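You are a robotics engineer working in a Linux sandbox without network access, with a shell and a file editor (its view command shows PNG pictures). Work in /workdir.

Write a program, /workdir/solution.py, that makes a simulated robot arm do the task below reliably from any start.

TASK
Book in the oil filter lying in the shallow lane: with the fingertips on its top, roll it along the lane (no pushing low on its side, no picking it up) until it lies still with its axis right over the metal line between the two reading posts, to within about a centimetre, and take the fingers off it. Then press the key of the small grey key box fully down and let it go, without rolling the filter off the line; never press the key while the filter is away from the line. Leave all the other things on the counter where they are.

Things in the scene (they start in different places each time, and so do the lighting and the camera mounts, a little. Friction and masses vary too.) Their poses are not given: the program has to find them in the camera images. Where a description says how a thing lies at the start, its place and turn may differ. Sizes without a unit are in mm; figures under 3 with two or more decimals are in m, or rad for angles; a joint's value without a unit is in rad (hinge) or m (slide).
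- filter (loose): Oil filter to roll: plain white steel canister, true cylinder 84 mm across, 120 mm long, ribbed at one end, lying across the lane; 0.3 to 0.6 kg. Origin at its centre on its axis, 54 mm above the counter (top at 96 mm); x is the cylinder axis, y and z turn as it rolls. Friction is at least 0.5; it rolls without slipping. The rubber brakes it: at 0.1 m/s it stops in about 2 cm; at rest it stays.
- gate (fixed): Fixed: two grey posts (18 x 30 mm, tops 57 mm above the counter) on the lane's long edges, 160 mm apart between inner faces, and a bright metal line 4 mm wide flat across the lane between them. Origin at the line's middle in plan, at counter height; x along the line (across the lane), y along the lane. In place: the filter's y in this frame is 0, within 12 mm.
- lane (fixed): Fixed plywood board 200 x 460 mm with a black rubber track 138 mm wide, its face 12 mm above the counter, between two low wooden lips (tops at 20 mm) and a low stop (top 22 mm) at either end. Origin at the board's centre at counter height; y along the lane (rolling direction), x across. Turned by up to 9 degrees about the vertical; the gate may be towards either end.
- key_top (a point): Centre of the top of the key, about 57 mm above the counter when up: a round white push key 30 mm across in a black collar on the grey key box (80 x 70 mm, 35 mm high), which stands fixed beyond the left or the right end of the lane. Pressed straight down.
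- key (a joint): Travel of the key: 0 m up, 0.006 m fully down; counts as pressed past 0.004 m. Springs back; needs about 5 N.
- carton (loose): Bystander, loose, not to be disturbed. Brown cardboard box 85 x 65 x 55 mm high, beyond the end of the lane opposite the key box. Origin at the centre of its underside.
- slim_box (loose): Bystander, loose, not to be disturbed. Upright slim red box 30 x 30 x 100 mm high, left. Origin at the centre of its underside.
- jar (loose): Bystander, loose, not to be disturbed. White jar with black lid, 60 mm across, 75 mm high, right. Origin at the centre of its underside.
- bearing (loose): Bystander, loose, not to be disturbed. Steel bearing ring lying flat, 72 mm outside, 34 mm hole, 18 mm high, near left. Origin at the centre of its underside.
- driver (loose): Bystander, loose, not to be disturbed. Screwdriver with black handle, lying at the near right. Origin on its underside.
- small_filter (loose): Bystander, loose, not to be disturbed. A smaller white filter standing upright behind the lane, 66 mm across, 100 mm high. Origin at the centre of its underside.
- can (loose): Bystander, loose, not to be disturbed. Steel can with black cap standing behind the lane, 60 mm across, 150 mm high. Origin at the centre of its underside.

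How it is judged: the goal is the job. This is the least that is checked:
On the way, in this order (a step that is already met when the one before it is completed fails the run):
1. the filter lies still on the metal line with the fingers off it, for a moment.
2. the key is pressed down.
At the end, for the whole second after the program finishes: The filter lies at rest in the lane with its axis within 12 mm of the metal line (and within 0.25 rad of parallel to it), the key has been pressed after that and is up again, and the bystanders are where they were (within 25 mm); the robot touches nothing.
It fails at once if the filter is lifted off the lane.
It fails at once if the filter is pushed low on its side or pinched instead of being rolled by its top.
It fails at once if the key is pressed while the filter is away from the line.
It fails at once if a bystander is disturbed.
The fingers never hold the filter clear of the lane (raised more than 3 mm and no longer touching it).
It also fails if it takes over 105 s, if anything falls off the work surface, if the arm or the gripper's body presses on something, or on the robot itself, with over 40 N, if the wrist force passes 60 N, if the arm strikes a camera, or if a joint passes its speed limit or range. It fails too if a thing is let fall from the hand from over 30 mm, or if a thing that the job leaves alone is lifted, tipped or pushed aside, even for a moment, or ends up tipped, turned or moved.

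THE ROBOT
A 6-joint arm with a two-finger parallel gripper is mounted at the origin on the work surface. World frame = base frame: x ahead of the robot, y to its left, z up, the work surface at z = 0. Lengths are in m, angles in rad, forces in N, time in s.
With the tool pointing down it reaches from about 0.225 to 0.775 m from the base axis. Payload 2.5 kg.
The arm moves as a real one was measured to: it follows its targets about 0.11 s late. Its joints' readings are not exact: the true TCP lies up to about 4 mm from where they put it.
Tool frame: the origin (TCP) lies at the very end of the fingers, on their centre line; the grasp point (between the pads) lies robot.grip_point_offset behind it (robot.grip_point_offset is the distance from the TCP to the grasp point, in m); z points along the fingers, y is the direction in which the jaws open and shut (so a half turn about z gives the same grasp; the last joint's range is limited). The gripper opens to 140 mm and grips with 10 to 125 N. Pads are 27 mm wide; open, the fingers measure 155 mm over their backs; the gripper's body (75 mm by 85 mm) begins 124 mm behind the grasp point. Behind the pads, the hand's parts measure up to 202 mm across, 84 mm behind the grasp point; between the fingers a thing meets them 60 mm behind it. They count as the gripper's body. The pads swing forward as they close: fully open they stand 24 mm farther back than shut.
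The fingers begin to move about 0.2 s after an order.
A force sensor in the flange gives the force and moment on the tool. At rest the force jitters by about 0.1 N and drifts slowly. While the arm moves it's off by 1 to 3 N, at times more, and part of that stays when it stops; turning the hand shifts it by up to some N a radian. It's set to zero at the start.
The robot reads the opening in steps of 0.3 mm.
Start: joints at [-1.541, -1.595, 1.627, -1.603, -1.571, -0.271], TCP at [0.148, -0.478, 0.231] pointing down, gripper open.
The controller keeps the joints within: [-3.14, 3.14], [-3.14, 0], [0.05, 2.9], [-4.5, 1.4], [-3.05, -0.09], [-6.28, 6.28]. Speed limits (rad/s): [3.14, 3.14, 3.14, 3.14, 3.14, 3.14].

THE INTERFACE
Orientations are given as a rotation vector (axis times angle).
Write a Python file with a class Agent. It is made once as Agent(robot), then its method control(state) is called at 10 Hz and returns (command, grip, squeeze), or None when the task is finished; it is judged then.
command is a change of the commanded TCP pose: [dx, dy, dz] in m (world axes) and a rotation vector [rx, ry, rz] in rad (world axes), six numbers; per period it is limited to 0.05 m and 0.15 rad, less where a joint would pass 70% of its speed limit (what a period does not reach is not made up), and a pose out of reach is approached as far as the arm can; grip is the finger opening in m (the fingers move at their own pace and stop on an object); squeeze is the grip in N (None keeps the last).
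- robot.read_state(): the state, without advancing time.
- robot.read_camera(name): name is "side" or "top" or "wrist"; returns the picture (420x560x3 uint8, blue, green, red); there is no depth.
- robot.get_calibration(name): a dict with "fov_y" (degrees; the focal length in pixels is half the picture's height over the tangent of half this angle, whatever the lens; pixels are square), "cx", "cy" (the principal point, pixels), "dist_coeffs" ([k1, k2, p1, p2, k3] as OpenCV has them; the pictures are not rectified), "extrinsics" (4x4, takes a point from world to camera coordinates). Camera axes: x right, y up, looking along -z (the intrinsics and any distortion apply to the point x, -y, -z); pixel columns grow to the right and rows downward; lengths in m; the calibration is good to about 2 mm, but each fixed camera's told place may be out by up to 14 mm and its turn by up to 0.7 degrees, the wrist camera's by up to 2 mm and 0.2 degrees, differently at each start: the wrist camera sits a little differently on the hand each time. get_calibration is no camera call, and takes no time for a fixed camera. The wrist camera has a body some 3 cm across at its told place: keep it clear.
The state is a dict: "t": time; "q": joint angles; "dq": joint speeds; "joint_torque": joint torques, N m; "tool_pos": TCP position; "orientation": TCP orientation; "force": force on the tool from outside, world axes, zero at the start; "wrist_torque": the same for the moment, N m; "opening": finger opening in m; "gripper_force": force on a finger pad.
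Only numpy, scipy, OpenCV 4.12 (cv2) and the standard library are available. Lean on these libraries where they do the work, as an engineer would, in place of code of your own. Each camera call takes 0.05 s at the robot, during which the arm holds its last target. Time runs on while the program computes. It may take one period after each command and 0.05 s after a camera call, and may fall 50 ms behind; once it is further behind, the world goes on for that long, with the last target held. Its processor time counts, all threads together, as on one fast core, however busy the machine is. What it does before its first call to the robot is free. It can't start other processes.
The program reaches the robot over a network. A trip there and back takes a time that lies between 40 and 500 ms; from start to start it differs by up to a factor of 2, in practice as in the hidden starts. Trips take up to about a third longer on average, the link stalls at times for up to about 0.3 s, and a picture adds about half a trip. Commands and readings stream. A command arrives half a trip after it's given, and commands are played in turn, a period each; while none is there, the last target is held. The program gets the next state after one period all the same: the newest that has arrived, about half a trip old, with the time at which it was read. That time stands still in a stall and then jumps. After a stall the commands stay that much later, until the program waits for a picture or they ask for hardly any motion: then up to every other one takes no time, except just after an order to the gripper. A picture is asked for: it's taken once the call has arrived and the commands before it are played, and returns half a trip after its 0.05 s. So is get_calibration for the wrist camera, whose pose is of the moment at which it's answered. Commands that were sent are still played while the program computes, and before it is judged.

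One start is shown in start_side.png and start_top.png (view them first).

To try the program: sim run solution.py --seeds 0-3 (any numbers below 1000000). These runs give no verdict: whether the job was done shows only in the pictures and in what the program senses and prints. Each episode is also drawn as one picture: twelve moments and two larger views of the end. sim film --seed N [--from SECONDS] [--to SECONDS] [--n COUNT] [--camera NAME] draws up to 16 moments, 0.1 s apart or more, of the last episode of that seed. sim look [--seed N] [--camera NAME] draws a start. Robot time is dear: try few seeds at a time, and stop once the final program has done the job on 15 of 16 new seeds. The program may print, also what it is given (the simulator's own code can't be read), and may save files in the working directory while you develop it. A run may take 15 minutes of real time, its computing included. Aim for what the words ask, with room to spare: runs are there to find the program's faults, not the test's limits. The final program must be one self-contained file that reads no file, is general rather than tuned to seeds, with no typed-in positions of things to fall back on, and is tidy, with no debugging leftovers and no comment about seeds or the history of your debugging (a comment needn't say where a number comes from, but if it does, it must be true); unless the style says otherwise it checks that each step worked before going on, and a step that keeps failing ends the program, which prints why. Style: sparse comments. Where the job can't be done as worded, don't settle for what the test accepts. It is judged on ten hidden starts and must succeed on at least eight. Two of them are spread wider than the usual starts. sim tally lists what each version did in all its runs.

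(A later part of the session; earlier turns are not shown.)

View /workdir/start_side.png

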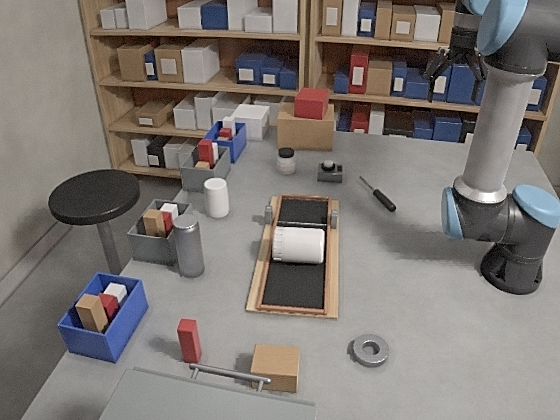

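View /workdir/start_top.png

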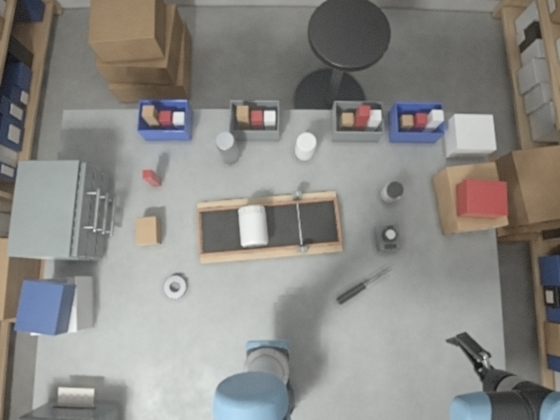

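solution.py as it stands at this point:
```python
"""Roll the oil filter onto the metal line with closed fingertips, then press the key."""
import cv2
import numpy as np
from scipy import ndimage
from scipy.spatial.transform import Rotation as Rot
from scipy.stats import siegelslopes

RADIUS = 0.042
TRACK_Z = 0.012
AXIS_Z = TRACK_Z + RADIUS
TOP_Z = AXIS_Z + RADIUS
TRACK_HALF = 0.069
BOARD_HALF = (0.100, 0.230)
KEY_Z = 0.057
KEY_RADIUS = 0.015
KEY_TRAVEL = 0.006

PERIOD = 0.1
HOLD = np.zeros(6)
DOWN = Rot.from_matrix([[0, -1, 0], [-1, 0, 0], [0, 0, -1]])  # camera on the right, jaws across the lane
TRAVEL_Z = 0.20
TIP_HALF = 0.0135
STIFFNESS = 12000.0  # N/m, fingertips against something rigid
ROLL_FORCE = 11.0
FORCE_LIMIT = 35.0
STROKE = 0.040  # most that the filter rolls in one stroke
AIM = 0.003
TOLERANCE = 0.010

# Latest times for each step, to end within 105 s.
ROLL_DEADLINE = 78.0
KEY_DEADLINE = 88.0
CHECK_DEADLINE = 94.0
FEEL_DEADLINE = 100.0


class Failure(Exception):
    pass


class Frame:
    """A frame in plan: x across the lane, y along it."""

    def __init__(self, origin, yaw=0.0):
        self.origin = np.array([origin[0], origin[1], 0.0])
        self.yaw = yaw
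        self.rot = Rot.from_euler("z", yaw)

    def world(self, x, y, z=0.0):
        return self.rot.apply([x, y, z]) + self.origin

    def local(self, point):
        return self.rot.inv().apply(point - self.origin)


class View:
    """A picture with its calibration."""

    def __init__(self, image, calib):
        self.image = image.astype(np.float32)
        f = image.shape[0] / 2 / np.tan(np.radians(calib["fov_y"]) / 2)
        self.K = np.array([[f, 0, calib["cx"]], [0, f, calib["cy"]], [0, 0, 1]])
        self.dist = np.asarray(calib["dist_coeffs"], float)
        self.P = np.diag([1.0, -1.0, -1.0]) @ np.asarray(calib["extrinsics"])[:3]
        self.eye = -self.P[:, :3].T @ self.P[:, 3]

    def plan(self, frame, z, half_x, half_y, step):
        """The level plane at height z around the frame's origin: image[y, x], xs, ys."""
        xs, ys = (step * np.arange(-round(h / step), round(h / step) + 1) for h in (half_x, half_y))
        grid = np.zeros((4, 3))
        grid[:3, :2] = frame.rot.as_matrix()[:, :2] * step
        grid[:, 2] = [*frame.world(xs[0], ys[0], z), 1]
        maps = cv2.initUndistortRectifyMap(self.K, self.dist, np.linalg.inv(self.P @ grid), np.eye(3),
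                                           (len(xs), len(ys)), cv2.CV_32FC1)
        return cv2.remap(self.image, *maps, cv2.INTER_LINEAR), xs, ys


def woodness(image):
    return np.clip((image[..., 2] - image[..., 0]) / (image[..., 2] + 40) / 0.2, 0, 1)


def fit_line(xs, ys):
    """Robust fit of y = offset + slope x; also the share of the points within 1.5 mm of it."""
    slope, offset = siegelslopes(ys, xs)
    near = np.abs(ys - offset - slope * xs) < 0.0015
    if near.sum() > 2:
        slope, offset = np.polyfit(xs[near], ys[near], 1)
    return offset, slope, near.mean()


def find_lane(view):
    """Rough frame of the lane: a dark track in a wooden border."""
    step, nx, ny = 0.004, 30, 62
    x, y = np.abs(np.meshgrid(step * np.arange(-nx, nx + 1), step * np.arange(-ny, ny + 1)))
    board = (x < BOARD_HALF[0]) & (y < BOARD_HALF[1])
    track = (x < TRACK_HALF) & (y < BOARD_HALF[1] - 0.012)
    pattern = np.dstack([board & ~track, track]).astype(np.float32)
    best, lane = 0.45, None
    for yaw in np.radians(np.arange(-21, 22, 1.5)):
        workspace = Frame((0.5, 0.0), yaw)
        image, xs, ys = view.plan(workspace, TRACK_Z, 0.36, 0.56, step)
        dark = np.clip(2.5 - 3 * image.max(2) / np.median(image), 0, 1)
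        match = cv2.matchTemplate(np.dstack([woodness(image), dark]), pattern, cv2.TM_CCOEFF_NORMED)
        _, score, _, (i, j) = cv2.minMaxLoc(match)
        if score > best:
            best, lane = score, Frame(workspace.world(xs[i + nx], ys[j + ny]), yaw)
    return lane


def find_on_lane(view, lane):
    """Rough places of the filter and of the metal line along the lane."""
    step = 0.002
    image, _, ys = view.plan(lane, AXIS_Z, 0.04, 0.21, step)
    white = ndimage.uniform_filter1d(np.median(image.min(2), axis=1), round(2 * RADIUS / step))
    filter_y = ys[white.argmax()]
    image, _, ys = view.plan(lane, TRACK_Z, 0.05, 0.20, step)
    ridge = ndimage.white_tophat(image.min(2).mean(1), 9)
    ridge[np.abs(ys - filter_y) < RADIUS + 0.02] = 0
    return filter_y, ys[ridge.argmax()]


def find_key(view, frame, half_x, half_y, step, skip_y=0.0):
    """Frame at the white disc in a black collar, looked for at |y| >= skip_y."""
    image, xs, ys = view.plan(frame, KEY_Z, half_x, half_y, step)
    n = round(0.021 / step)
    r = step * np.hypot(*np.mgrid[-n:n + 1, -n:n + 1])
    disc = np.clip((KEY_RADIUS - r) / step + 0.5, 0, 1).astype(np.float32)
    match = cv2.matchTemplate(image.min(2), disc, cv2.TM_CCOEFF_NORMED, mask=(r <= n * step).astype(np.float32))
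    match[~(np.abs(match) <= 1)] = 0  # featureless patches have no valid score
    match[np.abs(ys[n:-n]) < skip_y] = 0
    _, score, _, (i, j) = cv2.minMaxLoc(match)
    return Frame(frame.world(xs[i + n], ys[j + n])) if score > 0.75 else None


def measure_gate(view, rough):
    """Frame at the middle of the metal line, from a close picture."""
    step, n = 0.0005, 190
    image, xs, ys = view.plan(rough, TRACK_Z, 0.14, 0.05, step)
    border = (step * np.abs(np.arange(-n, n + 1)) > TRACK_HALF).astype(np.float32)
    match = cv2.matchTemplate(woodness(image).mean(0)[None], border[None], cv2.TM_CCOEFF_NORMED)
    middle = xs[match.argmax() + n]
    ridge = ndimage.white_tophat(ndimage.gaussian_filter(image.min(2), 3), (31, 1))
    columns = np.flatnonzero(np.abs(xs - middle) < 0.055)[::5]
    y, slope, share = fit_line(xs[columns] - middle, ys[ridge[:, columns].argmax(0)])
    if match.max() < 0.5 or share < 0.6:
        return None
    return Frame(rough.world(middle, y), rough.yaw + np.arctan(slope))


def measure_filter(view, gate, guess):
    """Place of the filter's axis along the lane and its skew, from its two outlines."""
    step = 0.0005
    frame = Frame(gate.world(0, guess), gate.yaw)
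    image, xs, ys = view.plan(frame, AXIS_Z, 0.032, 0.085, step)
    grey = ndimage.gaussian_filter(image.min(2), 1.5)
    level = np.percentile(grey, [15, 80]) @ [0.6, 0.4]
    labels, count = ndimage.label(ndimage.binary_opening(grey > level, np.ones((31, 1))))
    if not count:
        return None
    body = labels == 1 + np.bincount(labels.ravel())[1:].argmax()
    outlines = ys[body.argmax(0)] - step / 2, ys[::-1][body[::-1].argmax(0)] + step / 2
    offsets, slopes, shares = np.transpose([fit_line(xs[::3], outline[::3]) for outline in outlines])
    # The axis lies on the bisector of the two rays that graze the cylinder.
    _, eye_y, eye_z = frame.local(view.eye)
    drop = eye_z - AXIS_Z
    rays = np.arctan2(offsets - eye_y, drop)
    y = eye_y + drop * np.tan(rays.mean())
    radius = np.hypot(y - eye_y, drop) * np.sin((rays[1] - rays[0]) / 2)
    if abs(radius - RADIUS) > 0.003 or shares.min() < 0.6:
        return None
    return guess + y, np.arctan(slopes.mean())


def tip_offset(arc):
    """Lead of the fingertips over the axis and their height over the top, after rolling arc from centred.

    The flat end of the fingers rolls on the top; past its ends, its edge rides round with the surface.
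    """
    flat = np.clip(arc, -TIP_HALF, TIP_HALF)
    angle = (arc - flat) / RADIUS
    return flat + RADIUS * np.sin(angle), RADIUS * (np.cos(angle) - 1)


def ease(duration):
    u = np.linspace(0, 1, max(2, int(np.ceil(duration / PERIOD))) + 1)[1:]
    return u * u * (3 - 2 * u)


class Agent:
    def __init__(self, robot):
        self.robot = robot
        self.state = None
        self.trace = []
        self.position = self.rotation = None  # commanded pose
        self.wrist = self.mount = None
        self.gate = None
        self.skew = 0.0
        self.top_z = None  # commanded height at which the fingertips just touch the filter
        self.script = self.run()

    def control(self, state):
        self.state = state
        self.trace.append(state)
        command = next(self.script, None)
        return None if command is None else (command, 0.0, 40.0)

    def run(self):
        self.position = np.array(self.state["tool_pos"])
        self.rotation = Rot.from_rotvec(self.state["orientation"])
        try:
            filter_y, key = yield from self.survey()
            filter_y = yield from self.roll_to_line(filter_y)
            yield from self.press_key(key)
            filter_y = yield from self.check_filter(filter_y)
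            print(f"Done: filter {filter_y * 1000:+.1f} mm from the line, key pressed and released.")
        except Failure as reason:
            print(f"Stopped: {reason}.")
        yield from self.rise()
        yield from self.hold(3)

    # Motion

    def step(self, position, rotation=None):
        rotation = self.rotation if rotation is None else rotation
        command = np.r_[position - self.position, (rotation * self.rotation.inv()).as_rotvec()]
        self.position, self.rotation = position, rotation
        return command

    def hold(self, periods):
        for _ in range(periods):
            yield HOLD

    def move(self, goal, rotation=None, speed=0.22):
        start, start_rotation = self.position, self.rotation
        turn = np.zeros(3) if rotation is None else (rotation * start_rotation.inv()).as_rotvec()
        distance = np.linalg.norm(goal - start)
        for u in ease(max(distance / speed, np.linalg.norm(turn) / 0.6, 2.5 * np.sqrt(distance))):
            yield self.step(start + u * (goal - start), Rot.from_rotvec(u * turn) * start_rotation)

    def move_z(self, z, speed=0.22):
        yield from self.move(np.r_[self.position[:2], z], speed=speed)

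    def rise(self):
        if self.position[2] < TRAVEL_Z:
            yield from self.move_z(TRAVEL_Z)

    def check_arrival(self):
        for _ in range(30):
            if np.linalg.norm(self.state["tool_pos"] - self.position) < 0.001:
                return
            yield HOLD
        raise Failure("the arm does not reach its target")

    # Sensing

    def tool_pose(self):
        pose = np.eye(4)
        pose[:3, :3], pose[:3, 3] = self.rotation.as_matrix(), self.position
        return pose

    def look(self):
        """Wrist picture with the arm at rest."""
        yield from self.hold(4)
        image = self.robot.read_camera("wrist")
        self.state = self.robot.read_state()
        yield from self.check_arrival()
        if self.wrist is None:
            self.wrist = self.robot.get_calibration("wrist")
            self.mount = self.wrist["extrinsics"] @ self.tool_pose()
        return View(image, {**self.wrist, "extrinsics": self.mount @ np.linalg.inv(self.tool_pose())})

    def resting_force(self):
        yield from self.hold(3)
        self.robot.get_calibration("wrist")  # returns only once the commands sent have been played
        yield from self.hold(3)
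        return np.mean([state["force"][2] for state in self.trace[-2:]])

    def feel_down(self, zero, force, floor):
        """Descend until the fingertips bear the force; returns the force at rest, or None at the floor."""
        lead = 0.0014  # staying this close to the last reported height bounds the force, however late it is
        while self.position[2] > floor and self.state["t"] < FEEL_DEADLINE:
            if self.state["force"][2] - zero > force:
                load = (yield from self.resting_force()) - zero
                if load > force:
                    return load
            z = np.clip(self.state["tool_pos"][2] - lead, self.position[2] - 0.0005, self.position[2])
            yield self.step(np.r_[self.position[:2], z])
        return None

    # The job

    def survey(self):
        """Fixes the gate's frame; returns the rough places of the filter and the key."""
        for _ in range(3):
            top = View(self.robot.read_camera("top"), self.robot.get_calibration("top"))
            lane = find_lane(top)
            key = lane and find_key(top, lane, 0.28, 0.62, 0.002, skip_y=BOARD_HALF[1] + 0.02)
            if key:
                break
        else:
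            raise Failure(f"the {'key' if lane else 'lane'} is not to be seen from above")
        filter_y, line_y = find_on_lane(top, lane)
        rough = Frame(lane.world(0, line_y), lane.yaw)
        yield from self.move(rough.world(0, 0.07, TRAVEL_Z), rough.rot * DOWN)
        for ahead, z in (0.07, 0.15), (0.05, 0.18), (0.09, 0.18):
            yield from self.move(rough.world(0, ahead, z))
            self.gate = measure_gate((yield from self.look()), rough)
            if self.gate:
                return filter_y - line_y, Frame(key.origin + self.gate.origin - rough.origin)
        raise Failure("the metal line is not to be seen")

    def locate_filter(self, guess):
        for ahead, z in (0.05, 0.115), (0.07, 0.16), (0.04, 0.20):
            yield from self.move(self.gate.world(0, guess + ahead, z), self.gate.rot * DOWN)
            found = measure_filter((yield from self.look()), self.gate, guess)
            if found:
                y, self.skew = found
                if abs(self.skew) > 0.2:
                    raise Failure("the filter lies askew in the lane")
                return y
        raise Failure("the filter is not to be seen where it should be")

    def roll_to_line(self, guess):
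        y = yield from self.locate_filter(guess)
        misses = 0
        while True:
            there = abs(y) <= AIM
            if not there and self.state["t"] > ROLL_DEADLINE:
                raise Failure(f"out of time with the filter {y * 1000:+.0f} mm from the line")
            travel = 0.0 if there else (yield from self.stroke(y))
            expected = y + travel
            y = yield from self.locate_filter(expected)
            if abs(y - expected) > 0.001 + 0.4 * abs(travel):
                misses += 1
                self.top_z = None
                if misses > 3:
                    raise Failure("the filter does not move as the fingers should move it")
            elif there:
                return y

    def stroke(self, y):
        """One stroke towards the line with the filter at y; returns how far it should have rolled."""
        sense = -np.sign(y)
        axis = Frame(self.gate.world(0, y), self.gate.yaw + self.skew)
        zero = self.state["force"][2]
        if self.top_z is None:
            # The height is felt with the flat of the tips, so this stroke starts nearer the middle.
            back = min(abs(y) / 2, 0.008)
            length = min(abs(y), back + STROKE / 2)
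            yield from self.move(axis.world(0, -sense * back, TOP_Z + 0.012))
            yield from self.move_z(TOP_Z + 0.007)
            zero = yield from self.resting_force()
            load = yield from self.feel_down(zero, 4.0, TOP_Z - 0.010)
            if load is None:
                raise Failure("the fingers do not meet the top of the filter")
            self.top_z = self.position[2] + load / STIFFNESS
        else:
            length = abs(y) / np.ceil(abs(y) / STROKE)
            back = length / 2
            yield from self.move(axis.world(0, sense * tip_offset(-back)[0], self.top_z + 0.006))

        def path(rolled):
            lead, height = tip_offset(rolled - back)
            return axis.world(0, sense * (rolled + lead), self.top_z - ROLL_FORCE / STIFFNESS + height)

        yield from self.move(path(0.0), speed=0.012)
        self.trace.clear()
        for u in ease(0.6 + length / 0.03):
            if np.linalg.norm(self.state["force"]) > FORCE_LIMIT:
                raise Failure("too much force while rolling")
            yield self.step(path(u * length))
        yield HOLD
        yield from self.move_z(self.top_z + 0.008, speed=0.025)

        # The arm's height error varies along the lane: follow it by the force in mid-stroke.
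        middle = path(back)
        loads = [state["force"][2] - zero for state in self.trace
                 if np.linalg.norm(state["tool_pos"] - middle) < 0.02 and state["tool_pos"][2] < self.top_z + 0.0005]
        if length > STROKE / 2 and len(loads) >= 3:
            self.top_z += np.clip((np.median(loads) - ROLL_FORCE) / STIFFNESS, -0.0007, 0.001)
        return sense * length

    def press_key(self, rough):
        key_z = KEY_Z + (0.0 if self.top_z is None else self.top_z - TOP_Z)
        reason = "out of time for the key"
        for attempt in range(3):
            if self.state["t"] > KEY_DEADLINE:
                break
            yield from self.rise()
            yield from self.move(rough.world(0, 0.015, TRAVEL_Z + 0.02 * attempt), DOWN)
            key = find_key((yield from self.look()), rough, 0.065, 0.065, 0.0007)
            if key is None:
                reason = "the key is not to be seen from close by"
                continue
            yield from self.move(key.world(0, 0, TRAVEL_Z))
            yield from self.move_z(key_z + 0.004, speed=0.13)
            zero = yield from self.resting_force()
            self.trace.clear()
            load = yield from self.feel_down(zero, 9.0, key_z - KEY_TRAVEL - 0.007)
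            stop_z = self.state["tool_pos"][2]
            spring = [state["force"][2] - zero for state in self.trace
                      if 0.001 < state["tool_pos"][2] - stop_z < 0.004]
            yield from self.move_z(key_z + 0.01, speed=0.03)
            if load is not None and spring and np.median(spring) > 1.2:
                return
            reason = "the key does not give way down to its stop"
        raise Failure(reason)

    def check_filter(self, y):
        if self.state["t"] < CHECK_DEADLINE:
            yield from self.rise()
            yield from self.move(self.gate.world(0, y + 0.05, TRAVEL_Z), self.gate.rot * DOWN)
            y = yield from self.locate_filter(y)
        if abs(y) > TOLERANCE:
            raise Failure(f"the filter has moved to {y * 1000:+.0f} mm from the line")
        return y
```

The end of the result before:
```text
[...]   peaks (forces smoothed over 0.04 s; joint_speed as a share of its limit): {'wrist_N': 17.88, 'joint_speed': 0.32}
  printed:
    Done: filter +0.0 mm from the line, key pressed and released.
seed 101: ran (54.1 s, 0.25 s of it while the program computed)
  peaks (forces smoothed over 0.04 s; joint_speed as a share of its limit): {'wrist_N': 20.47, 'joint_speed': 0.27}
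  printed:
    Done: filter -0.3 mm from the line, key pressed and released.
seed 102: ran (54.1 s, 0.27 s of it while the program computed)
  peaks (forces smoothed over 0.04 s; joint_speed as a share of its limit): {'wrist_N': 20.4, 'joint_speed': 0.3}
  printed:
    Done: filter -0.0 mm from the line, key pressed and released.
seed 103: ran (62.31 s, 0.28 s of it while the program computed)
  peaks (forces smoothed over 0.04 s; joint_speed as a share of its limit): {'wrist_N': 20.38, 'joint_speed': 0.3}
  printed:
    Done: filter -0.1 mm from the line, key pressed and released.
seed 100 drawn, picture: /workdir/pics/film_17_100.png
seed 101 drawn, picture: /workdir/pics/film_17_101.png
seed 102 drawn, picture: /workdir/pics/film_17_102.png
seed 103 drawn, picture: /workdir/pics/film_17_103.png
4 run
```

```bash
cd /workdir; cat > t3.py <<'E'
from solution import *
import pickle,glob
d=pickle.load(open(sorted(glob.glob('data/w_*'))[0],'rb'))
for gain in (1.1,1.2,1.3,1.4,1.5):
    V=[View(np.clip(x[0]*gain,0,255),x[1]) for x in d]
    l=find_lane(V[0]); fy,gy=find_on_lane(V[0],l); k=find_key(V[0],l,.28,.62,.002,.25)
    g=measure_gate(V[3],Frame(l.world(0,gy),l.yaw)); kk=find_key(V[2],k,.065,.065,.0007)
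    print(gain,bool(k),g and g.origin,bool(kk),'saturated share %.2f'%(V[3].image.max(2)>=255).mean())
E
python3 t3.py
```

```text
1.1 True [ 0.52058921 -0.05679369  0.        ] True saturated share 0.06
1.2 True [ 0.52058778 -0.05678283  0.        ] True saturated share 0.21
1.3 True None True saturated share 0.30
1.4 True None True saturated share 0.45
1.5 True None True saturated share 0.54
```

```bash
cd /workdir; python3 - <<'E'
s=open('solution.py').read()
a="""    match = cv2.matchTemplate(woodness(image).mean(0)[None], border[None], cv2.TM_CCOEFF_NORMED)
"""
b="""    brightness = np.log(np.median(image[..., 2], axis=0) + 10)
    match = cv2.matchTemplate(brightness[None], border[None], cv2.TM_CCOEFF_NORMED)
"""
assert a in s
s=s.replace(a,b)
a='''def woodness(image):
    return np.clip((image[..., 2] - image[..., 0]) / (image[..., 2] + 40) / 0.2, 0, 1)


'''
assert a in s
s=s.replace(a,'').replace("        dark = np.clip(2.5","        wood = np.clip((image[..., 2] - image[..., 0]) / (image[..., 2] + 40) / 0.2, 0, 1)\n        dark = np.clip(2.5").replace("[woodness(image), dark]","[wood, dark]")
open('solution.py','w').write(s)
E
python3 t3.py; python3 t2.py && sim run solution.py --seeds 200-207
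```

```text
1.1 True [ 0.52356347 -0.05640155  0.        ] True saturated share 0.06
1.2 True [ 0.52355763 -0.05635721  0.        ] True saturated share 0.21
1.3 True [ 0.52355612 -0.05634573  0.        ] True saturated share 0.30
1.4 True [ 0.52356199 -0.05639035  0.        ] True saturated share 0.45
1.5 True [ 0.52356791 -0.05643531  0.        ] True saturated share 0.54
id ['0.0', '0.0', '0.0', '0.0', '0.0'] filter misses 0 of 29 max mm 0.07
dark ['0.0', '0.0', '0.0', '0.0', '0.0'] filter misses 0 of 29 max mm 0.14
bright ['4.0', '0.1', '0.0', '0.3', '1.5'] filter misses 0 of 29 max mm 0.91
g.7 ['0.0', '0.0', '0.0', '0.0', '0.0'] filter misses 0 of 29 max mm 0.43
g1.5 ['0.0', '0.0', '0.0', '0.1', '0.0'] filter misses 0 of 29 max mm 1.22
warm ['0.0', '0.0', '0.0', '0.0', '0.0'] filter misses 0 of 29 max mm 0.08
cold ['4.0', '0.0', '0.0', '0.0', '0.0'] filter misses 0 of 29 max mm 0.45
seed 200: ran (56.08 s, 0.25 s of it while the program computed)
  peaks (forces smoothed over 0.04 s; joint_speed as a share of its limit): {'wrist_N': 18.61, 'joint_speed': 0.32}
  printed:
    Done: filter -0.1 mm from the line, key pressed and released.
seed 201: ran (59.17 s, 0.23 s of it while the program computed)
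  peaks (forces smoothed over 0.04 s; joint_speed as a share of its limit): {'wrist_N': 20.05, 'joint_speed': 0.32}
  printed:
    Done: filter +0.0 mm from the line, key pressed and released.
seed 202: ran (62.46 s, 0.25 s of it while the program computed)
  peaks (forces smoothed over 0.04 s; joint_speed as a share of its limit): {'wrist_N': 17.67, 'joint_speed': 0.28}
  printed:
    Done: filter -0.1 mm from the line, key pressed and released.
seed 203: ran (57.83 s, 0.17 s of it while the program computed)
  peaks (forces smoothed over 0.04 s; joint_speed as a share of its limit): {'wrist_N': 19.37, 'joint_speed': 0.32}
  printed:
    Done: filter +0.0 mm from the line, key pressed and released.
seed 204: ran (66.78 s, 0.25 s of it while the program computed)
  peaks (forces smoothed over 0.04 s; joint_speed as a share of its limit): {'wrist_N': 19.02, 'joint_speed': 0.31}
  printed:
    Done: filter -0.2 mm from the line, key pressed and released.
seed 205: ran (61.93 s, 0.28 s of it while the program computed)
  peaks (forces smoothed over 0.04 s; joint_speed as a share of its limit): {'wrist_N': 17.04, 'joint_speed': 0.3}
  printed:
    Done: filter -0.1 mm from the line, key pressed and released.
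seed 206: ran (60.07 s, 0.28 s of it while the program computed)
  peaks (forces smoothed over 0.04 s; joint_speed as a share of its limit): {'wrist_N': 19.13, 'joint_speed': 0.3}
  printed:
    Done: filter -0.1 mm from the line, key pressed and released.
seed 207: ran (60.88 s, 0.27 s of it while the program computed)
  peaks (forces smoothed over 0.04 s; joint_speed as a share of its limit): {'wrist_N': 17.63, 'joint_speed': 0.28}
  printed:
    Done: filter -0.1 mm from the line, key pressed and released.
seed 200 drawn, picture: /workdir/pics/film_25_200.png
seed 201 drawn, picture: /workdir/pics/film_25_201.png
seed 202 drawn, picture: /workdir/pics/film_25_202.png
seed 203 drawn, picture: /workdir/pics/film_25_203.png
seed 204 drawn, picture: /workdir/pics/film_25_204.png
seed 205 drawn, picture: /workdir/pics/film_25_205.png
seed 206 drawn, picture: /workdir/pics/film_25_206.png
seed 207 drawn, picture: /workdir/pics/film_25_207.png
8 run
```

```bash
cd /workdir; sim run solution.py --seeds 208-215 | grep -v -e drawn -e printed; sim tally; python3 -c "
import cv2,numpy as np,glob
fs=sorted(glob.glob('pics/film_*_2[01][0-9].png'),key=lambda f:f[-7:])
t=[cv2.putText(cv2.resize(cv2.imread(f)[775:1025,670:1130],None,fx=1.08,fy=1.08),f[-7:-4],(5,20),0,.7,(0,255,255),2) for f in fs]
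cv2.imwrite('m.png',np.vstack([np.hstack(t[i:i+4]) for i in range(0,16,4)]))"
```

View /workdir/m.png

```bash
cd /workdir; sed -n '1,40p;165,400p' solution.py
```

```text
seed 208: ran (51.87 s, 0.23 s of it while the program computed)
  peaks (forces smoothed over 0.04 s; joint_speed as a share of its limit): {'wrist_N': 21.17, 'joint_speed': 0.3}
    Done: filter -0.2 mm from the line, key pressed and released.
seed 209: ran (55.17 s, 0.24 s of it while the program computed)
  peaks (forces smoothed over 0.04 s; joint_speed as a share of its limit): {'wrist_N': 19.94, 'joint_speed': 0.32}
    Done: filter -0.3 mm from the line, key pressed and released.
seed 210: ran (55.37 s, 0.23 s of it while the program computed)
  peaks (forces smoothed over 0.04 s; joint_speed as a share of its limit): {'wrist_N': 19.83, 'joint_speed': 0.28}
    Done: filter -0.3 mm from the line, key pressed and released.
seed 211: ran (54.28 s, 0.25 s of it while the program computed)
  peaks (forces smoothed over 0.04 s; joint_speed as a share of its limit): {'wrist_N': 20.15, 'joint_speed': 0.3}
    Done: filter -0.2 mm from the line, key pressed and released.
seed 212: ran (59.78 s, 0.23 s of it while the program computed)
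  peaks (forces smoothed over 0.04 s; joint_speed as a share of its limit): {'wrist_N': 20.73, 'joint_speed': 0.28}
    Done: filter -0.2 mm from the line, key pressed and released.
seed 213: ran (53.8 s, 0.24 s of it while the program computed)
  peaks (forces smoothed over 0.04 s; joint_speed as a share of its limit): {'wrist_N': 18.26, 'joint_speed': 0.3}
    Done: filter -0.0 mm from the line, key pressed and released.
seed 214: ran (55.83 s, 0.29 s of it while the program computed)
  peaks (forces smoothed over 0.04 s; joint_speed as a share of its limit): {'wrist_N': 16.89, 'joint_speed': 0.26}
    Done: filter -0.2 mm from the line, key pressed and released.
seed 215: ran (59.26 s, 0.32 s of it while the program computed)
  peaks (forces smoothed over 0.04 s; joint_speed as a share of its limit): {'wrist_N': 21.26, 'joint_speed': 0.3}
    Done: filter -0.9 mm from the line, key pressed and released.
8 run
version 1, ex0.py: 1 runs, on seeds 0; peak wrist force 0 N, highest fall 0 mm, largest shift of a thing to be left alone 0 mm
version 2, ex1.py: 5 runs, on seeds 0-4; peak wrist force 2 N, highest fall 0 mm, largest shift of a thing to be left alone 0 mm
version 3, ex2.py: 1 runs, on seeds 3; peak wrist force 25 N, highest fall 0 mm, largest shift of a thing to be left alone 0 mm
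version 4, dbg.py: 2 runs, on seeds 4-5; peak wrist force 22 N, highest fall 0 mm, largest shift of a thing to be left alone 0 mm
version 5, dbg.py: 4 runs, on seeds 6-9; peak wrist force 20 N, highest fall 0 mm, largest shift of a thing to be left alone 0 mm
version 6, solution.py: 4 runs, on seeds 100-103; peak wrist force 20 N, highest fall 0 mm, largest shift of a thing to be left alone 0 mm
version 7, solution.py as it stands: 16 runs, on seeds 200-215; peak wrist force 21 N, highest fall 0 mm, largest shift of a thing to be left alone 0 mm
```

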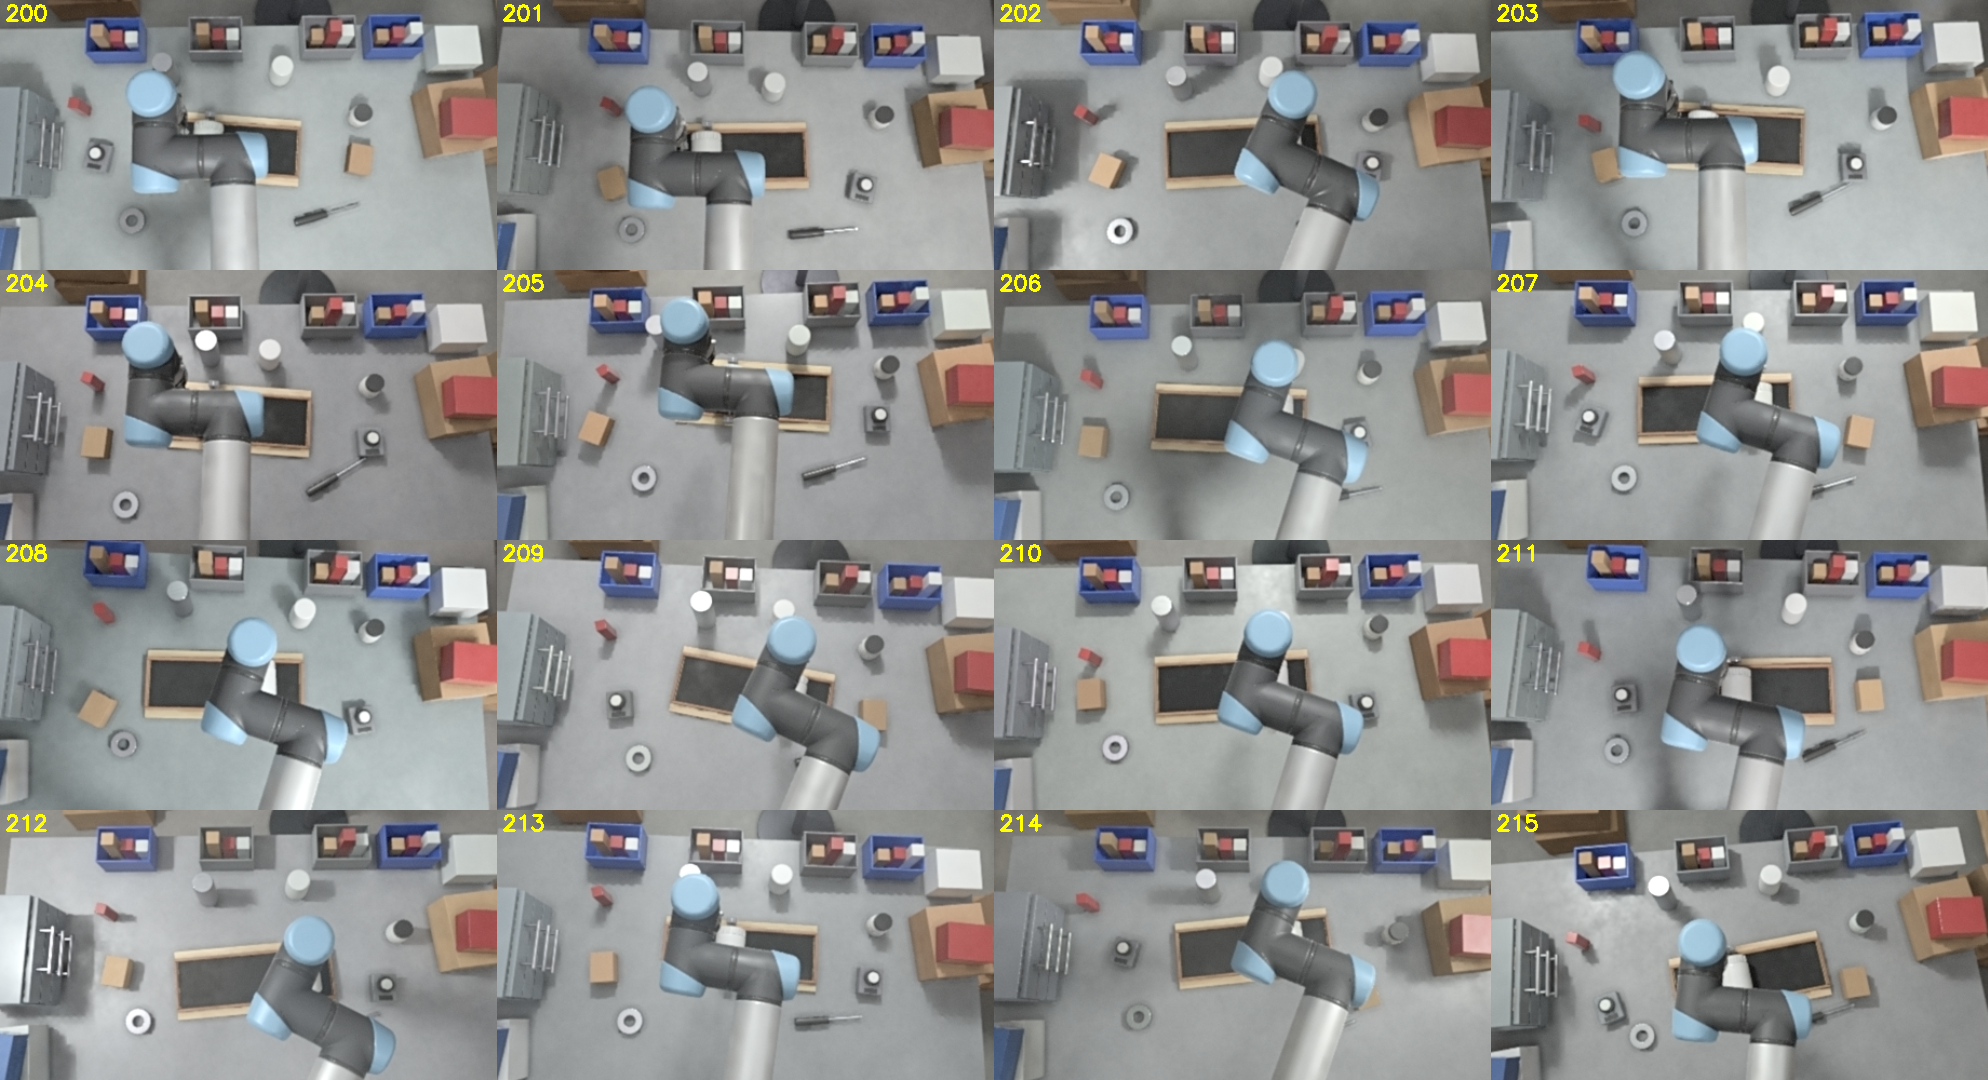

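```text
"""Roll the oil filter onto the metal line with closed fingertips, then press the key."""
import cv2
import numpy as np
from scipy import ndimage
from scipy.spatial.transform import Rotation as Rot
from scipy.stats import siegelslopes

RADIUS = 0.042
TRACK_Z = 0.012
AXIS_Z = TRACK_Z + RADIUS
TOP_Z = AXIS_Z + RADIUS
TRACK_HALF = 0.069
BOARD_HALF = (0.100, 0.230)
KEY_Z = 0.057
KEY_RADIUS = 0.015
KEY_TRAVEL = 0.006

PERIOD = 0.1
HOLD = np.zeros(6)
DOWN = Rot.from_matrix([[0, -1, 0], [-1, 0, 0], [0, 0, -1]])  # camera on the right, jaws across the lane
TRAVEL_Z = 0.20
TIP_HALF = 0.0135
STIFFNESS = 12000.0  # N/m, fingertips against something rigid
ROLL_FORCE = 11.0
FORCE_LIMIT = 35.0
STROKE = 0.040  # most that the filter rolls in one stroke
AIM = 0.003
TOLERANCE = 0.010

# Latest times for each step, to end within 105 s.
ROLL_DEADLINE = 78.0
KEY_DEADLINE = 88.0
CHECK_DEADLINE = 94.0
FEEL_DEADLINE = 100.0


class Failure(Exception):
    pass


    y = eye_y + drop * np.tan(rays.mean())
    radius = np.hypot(y - eye_y, drop) * np.sin((rays[1] - rays[0]) / 2)
    if abs(radius - RADIUS) > 0.003 or shares.min() < 0.6:
        return None
    return guess + y, np.arctan(slopes.mean())


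def tip_offset(arc):
    """Lead of the fingertips over the axis and their height over the top, after rolling arc from centred.

    The flat end of the fingers rolls on the top; past its ends, its edge rides round with the surface.
    """
    flat = np.clip(arc, -TIP_HALF, TIP_HALF)
    angle = (arc - flat) / RADIUS
    return flat + RADIUS * np.sin(angle), RADIUS * (np.cos(angle) - 1)


def ease(duration):
    u = np.linspace(0, 1, max(2, int(np.ceil(duration / PERIOD))) + 1)[1:]
    return u * u * (3 - 2 * u)


class Agent:
    def __init__(self, robot):
        self.robot = robot
        self.state = None
        self.trace = []
        self.position = self.rotation = None  # commanded pose
        self.wrist = self.mount = None
        self.gate = None
        self.skew = 0.0
        self.top_z = None  # commanded height at which the fingertips just touch the filter
        self.script = self.run()

    def control(self, state):
        self.state = state
        self.trace.append(state)
        command = next(self.script, None)
        return None if command is None else (command, 0.0, 40.0)

    def run(self):
        self.position = np.array(self.state["tool_pos"])
        self.rotation = Rot.from_rotvec(self.state["orientation"])
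        try:
            filter_y, key = yield from self.survey()
            filter_y = yield from self.roll_to_line(filter_y)
            yield from self.press_key(key)
            filter_y = yield from self.check_filter(filter_y)
            print(f"Done: filter {filter_y * 1000:+.1f} mm from the line, key pressed and released.")
        except Failure as reason:
            print(f"Stopped: {reason}.")
        yield from self.rise()
        yield from self.hold(3)

    # Motion

    def step(self, position, rotation=None):
        rotation = self.rotation if rotation is None else rotation
        command = np.r_[position - self.position, (rotation * self.rotation.inv()).as_rotvec()]
        self.position, self.rotation = position, rotation
        return command

    def hold(self, periods):
        for _ in range(periods):
            yield HOLD

    def move(self, goal, rotation=None, speed=0.22):
        start, start_rotation = self.position, self.rotation
        turn = np.zeros(3) if rotation is None else (rotation * start_rotation.inv()).as_rotvec()
        distance = np.linalg.norm(goal - start)
        for u in ease(max(distance / speed, np.linalg.norm(turn) / 0.6, 2.5 * np.sqrt(distance))):
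            yield self.step(start + u * (goal - start), Rot.from_rotvec(u * turn) * start_rotation)

    def move_z(self, z, speed=0.22):
        yield from self.move(np.r_[self.position[:2], z], speed=speed)

    def rise(self):
        if self.position[2] < TRAVEL_Z:
            yield from self.move_z(TRAVEL_Z)

    def check_arrival(self):
        for _ in range(30):
            if np.linalg.norm(self.state["tool_pos"] - self.position) < 0.001:
                return
            yield HOLD
        raise Failure("the arm does not reach its target")

    # Sensing

    def tool_pose(self):
        pose = np.eye(4)
        pose[:3, :3], pose[:3, 3] = self.rotation.as_matrix(), self.position
        return pose

    def look(self):
        """Wrist picture with the arm at rest."""
        yield from self.hold(4)
        image = self.robot.read_camera("wrist")
        self.state = self.robot.read_state()
        yield from self.check_arrival()
        if self.wrist is None:
            self.wrist = self.robot.get_calibration("wrist")
            self.mount = self.wrist["extrinsics"] @ self.tool_pose()
        return View(image, {**self.wrist, "extrinsics": self.mount @ np.linalg.inv(self.tool_pose())})

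    def resting_force(self):
        yield from self.hold(3)
        self.robot.get_calibration("wrist")  # returns only once the commands sent have been played
        yield from self.hold(3)
        return np.mean([state["force"][2] for state in self.trace[-2:]])

    def feel_down(self, zero, force, floor):
        """Descend until the fingertips bear the force; returns the force at rest, or None at the floor."""
        lead = 0.0014  # staying this close to the last reported height bounds the force, however late it is
        while self.position[2] > floor and self.state["t"] < FEEL_DEADLINE:
            if self.state["force"][2] - zero > force:
                load = (yield from self.resting_force()) - zero
                if load > force:
                    return load
            z = np.clip(self.state["tool_pos"][2] - lead, self.position[2] - 0.0005, self.position[2])
            yield self.step(np.r_[self.position[:2], z])
        return None

    # The job

    def survey(self):
        """Fixes the gate's frame; returns the rough places of the filter and the key."""
        for _ in range(3):
            top = View(self.robot.read_camera("top"), self.robot.get_calibration("top"))
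            lane = find_lane(top)
            key = lane and find_key(top, lane, 0.28, 0.62, 0.002, skip_y=BOARD_HALF[1] + 0.02)
            if key:
                break
        else:
            raise Failure(f"the {'key' if lane else 'lane'} is not to be seen from above")
        filter_y, line_y = find_on_lane(top, lane)
        rough = Frame(lane.world(0, line_y), lane.yaw)
        yield from self.move(rough.world(0, 0.07, TRAVEL_Z), rough.rot * DOWN)
        for ahead, z in (0.07, 0.15), (0.05, 0.18), (0.09, 0.18):
            yield from self.move(rough.world(0, ahead, z))
            self.gate = measure_gate((yield from self.look()), rough)
            if self.gate:
                return filter_y - line_y, Frame(key.origin + self.gate.origin - rough.origin)
        raise Failure("the metal line is not to be seen")

    def locate_filter(self, guess):
        for ahead, z in (0.05, 0.115), (0.07, 0.16), (0.04, 0.20):
            yield from self.move(self.gate.world(0, guess + ahead, z), self.gate.rot * DOWN)
            found = measure_filter((yield from self.look()), self.gate, guess)
            if found:
                y, self.skew = found
                if abs(self.skew) > 0.2:
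                    raise Failure("the filter lies askew in the lane")
                return y
        raise Failure("the filter is not to be seen where it should be")

    def roll_to_line(self, guess):
        y = yield from self.locate_filter(guess)
        misses = 0
        while True:
            there = abs(y) <= AIM
            if not there and self.state["t"] > ROLL_DEADLINE:
                raise Failure(f"out of time with the filter {y * 1000:+.0f} mm from the line")
            travel = 0.0 if there else (yield from self.stroke(y))
            expected = y + travel
            y = yield from self.locate_filter(expected)
            if abs(y - expected) > 0.001 + 0.4 * abs(travel):
                misses += 1
                self.top_z = None
                if misses > 3:
                    raise Failure("the filter does not move as the fingers should move it")
            elif there:
                return y

    def stroke(self, y):
        """One stroke towards the line with the filter at y; returns how far it should have rolled."""
        sense = -np.sign(y)
        axis = Frame(self.gate.world(0, y), self.gate.yaw + self.skew)
        zero = self.state["force"][2]
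        if self.top_z is None:
            # The height is felt with the flat of the tips, so this stroke starts nearer the middle.
            back = min(abs(y) / 2, 0.008)
            length = min(abs(y), back + STROKE / 2)
            yield from self.move(axis.world(0, -sense * back, TOP_Z + 0.012))
            yield from self.move_z(TOP_Z + 0.007)
            zero = yield from self.resting_force()
            load = yield from self.feel_down(zero, 4.0, TOP_Z - 0.010)
            if load is None:
                raise Failure("the fingers do not meet the top of the filter")
            self.top_z = self.position[2] + load / STIFFNESS
        else:
            length = abs(y) / np.ceil(abs(y) / STROKE)
            back = length / 2
            yield from self.move(axis.world(0, sense * tip_offset(-back)[0], self.top_z + 0.006))

        def path(rolled):
            lead, height = tip_offset(rolled - back)
            return axis.world(0, sense * (rolled + lead), self.top_z - ROLL_FORCE / STIFFNESS + height)

        yield from self.move(path(0.0), speed=0.012)
        self.trace.clear()
        for u in ease(0.6 + length / 0.03):
            if np.linalg.norm(self.state["force"]) > FORCE_LIMIT:
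                raise Failure("too much force while rolling")
            yield self.step(path(u * length))
        yield HOLD
        yield from self.move_z(self.top_z + 0.008, speed=0.025)

        # The arm's height error varies along the lane: follow it by the force in mid-stroke.
        middle = path(back)
        loads = [state["force"][2] - zero for state in self.trace
                 if np.linalg.norm(state["tool_pos"] - middle) < 0.02 and state["tool_pos"][2] < self.top_z + 0.0005]
        if length > STROKE / 2 and len(loads) >= 3:
            self.top_z += np.clip((np.median(loads) - ROLL_FORCE) / STIFFNESS, -0.0007, 0.001)
        return sense * length

    def press_key(self, rough):
        key_z = KEY_Z + (0.0 if self.top_z is None else self.top_z - TOP_Z)
        reason = "out of time for the key"
        for attempt in range(3):
            if self.state["t"] > KEY_DEADLINE:
                break
            yield from self.rise()
            yield from self.move(rough.world(0, 0.015, TRAVEL_Z + 0.02 * attempt), DOWN)
            key = find_key((yield from self.look()), rough, 0.065, 0.065, 0.0007)
            if key is None:
                reason = "the key is not to be seen from close by"
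                continue
            yield from self.move(key.world(0, 0, TRAVEL_Z))
            yield from self.move_z(key_z + 0.004, speed=0.13)
            zero = yield from self.resting_force()
            self.trace.clear()
            load = yield from self.feel_down(zero, 9.0, key_z - KEY_TRAVEL - 0.007)
            stop_z = self.state["tool_pos"][2]
            spring = [state["force"][2] - zero for state in self.trace
                      if 0.001 < state["tool_pos"][2] - stop_z < 0.004]
```

```bash
cd /workdir; python3 -c "
import cv2,numpy as np,glob
fs=sorted(glob.glob('pics/film_*_2[01][0-9].png'),key=lambda f:f[-7:])
t=[cv2.putText(cv2.resize(cv2.imread(f)[735:945,140:440],None,fx=1.5,fy=1.5),f[-7:-4],(5,20),0,.7,(0,255,255),2) for f in fs]
cv2.imwrite('m.png',np.vstack([np.hstack(t[i:i+4]) for i in range(0,16,4)]))"; rm -f ex?.py t?.py vis.py dbg*.py plot.py key.png; ls
```

View /workdir/m.png

```text
data
m.png
pics
solution.py
start_side.png
start_top.png
```

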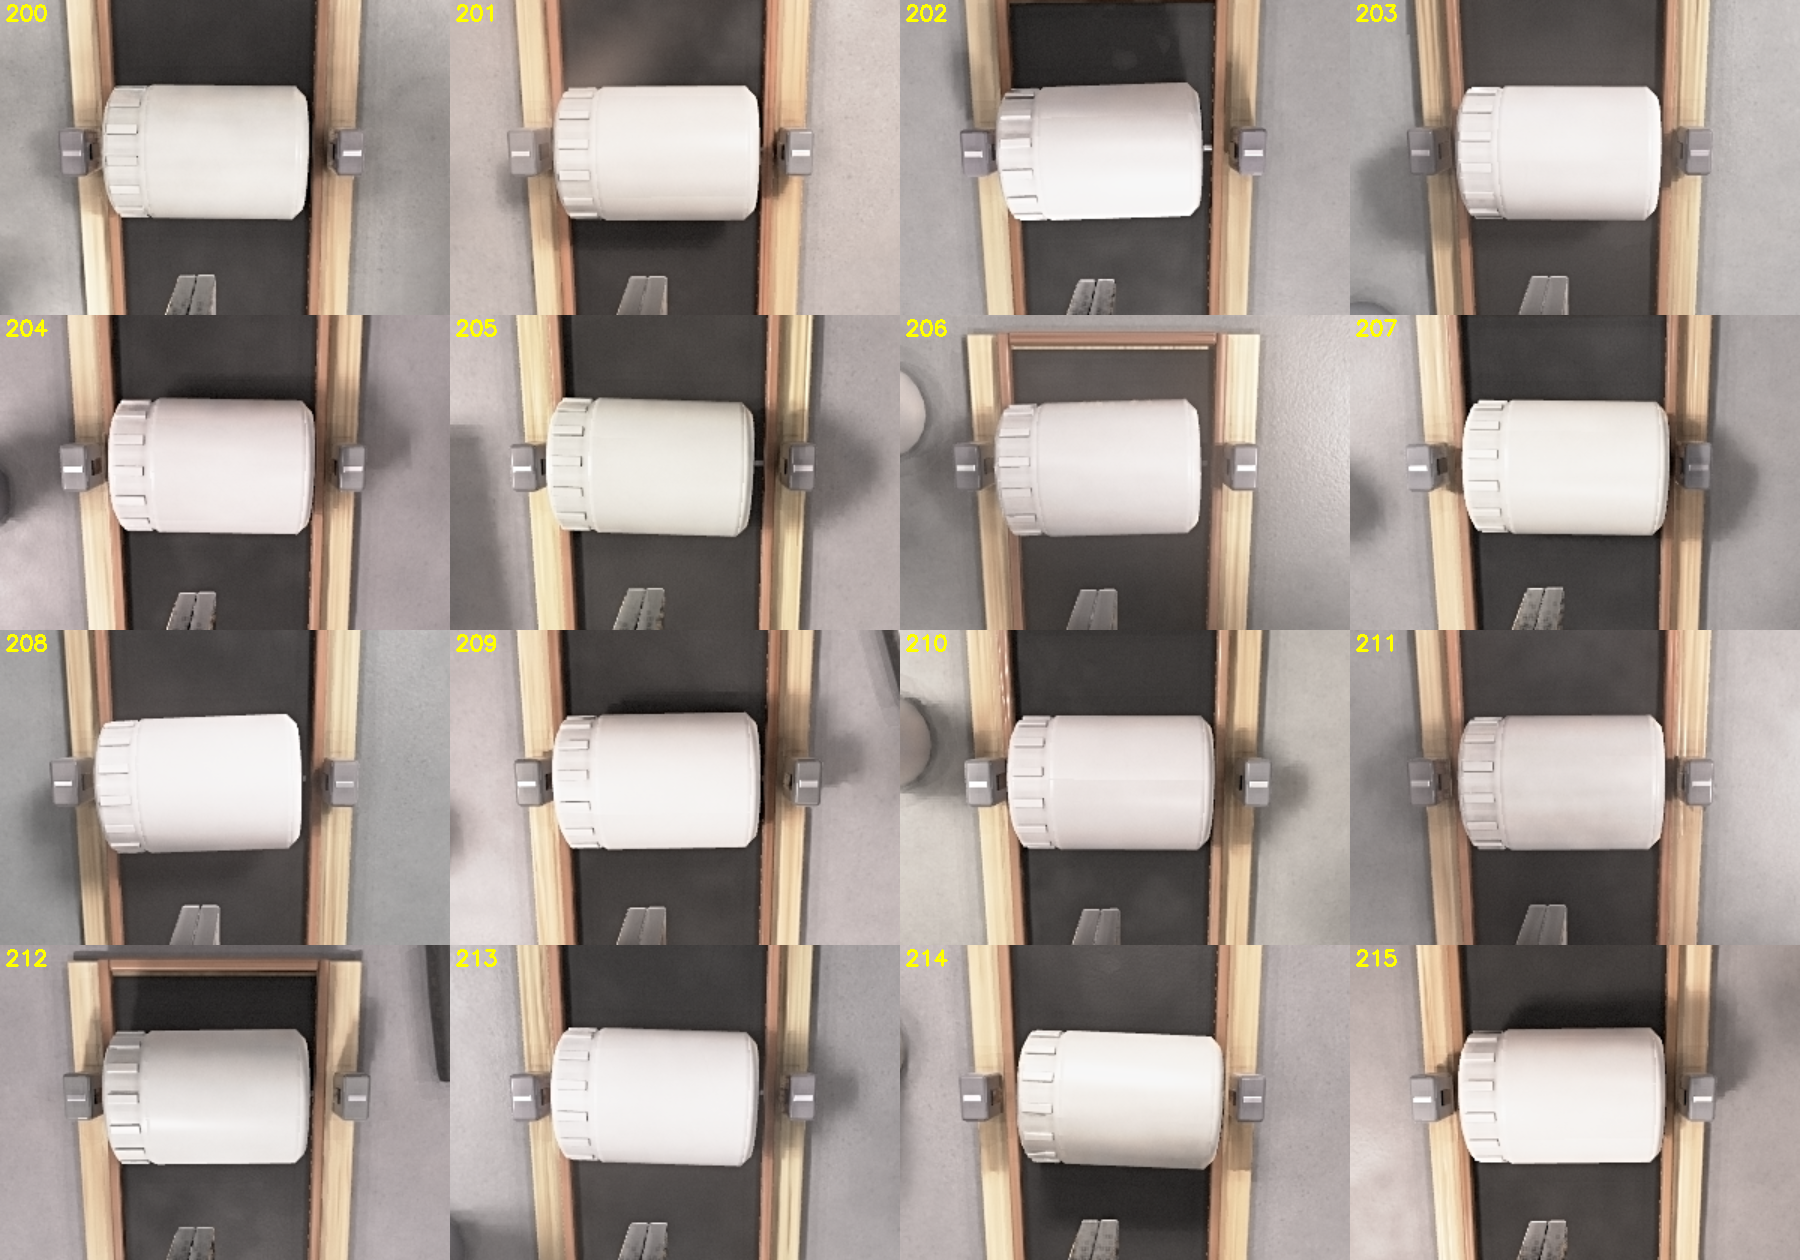

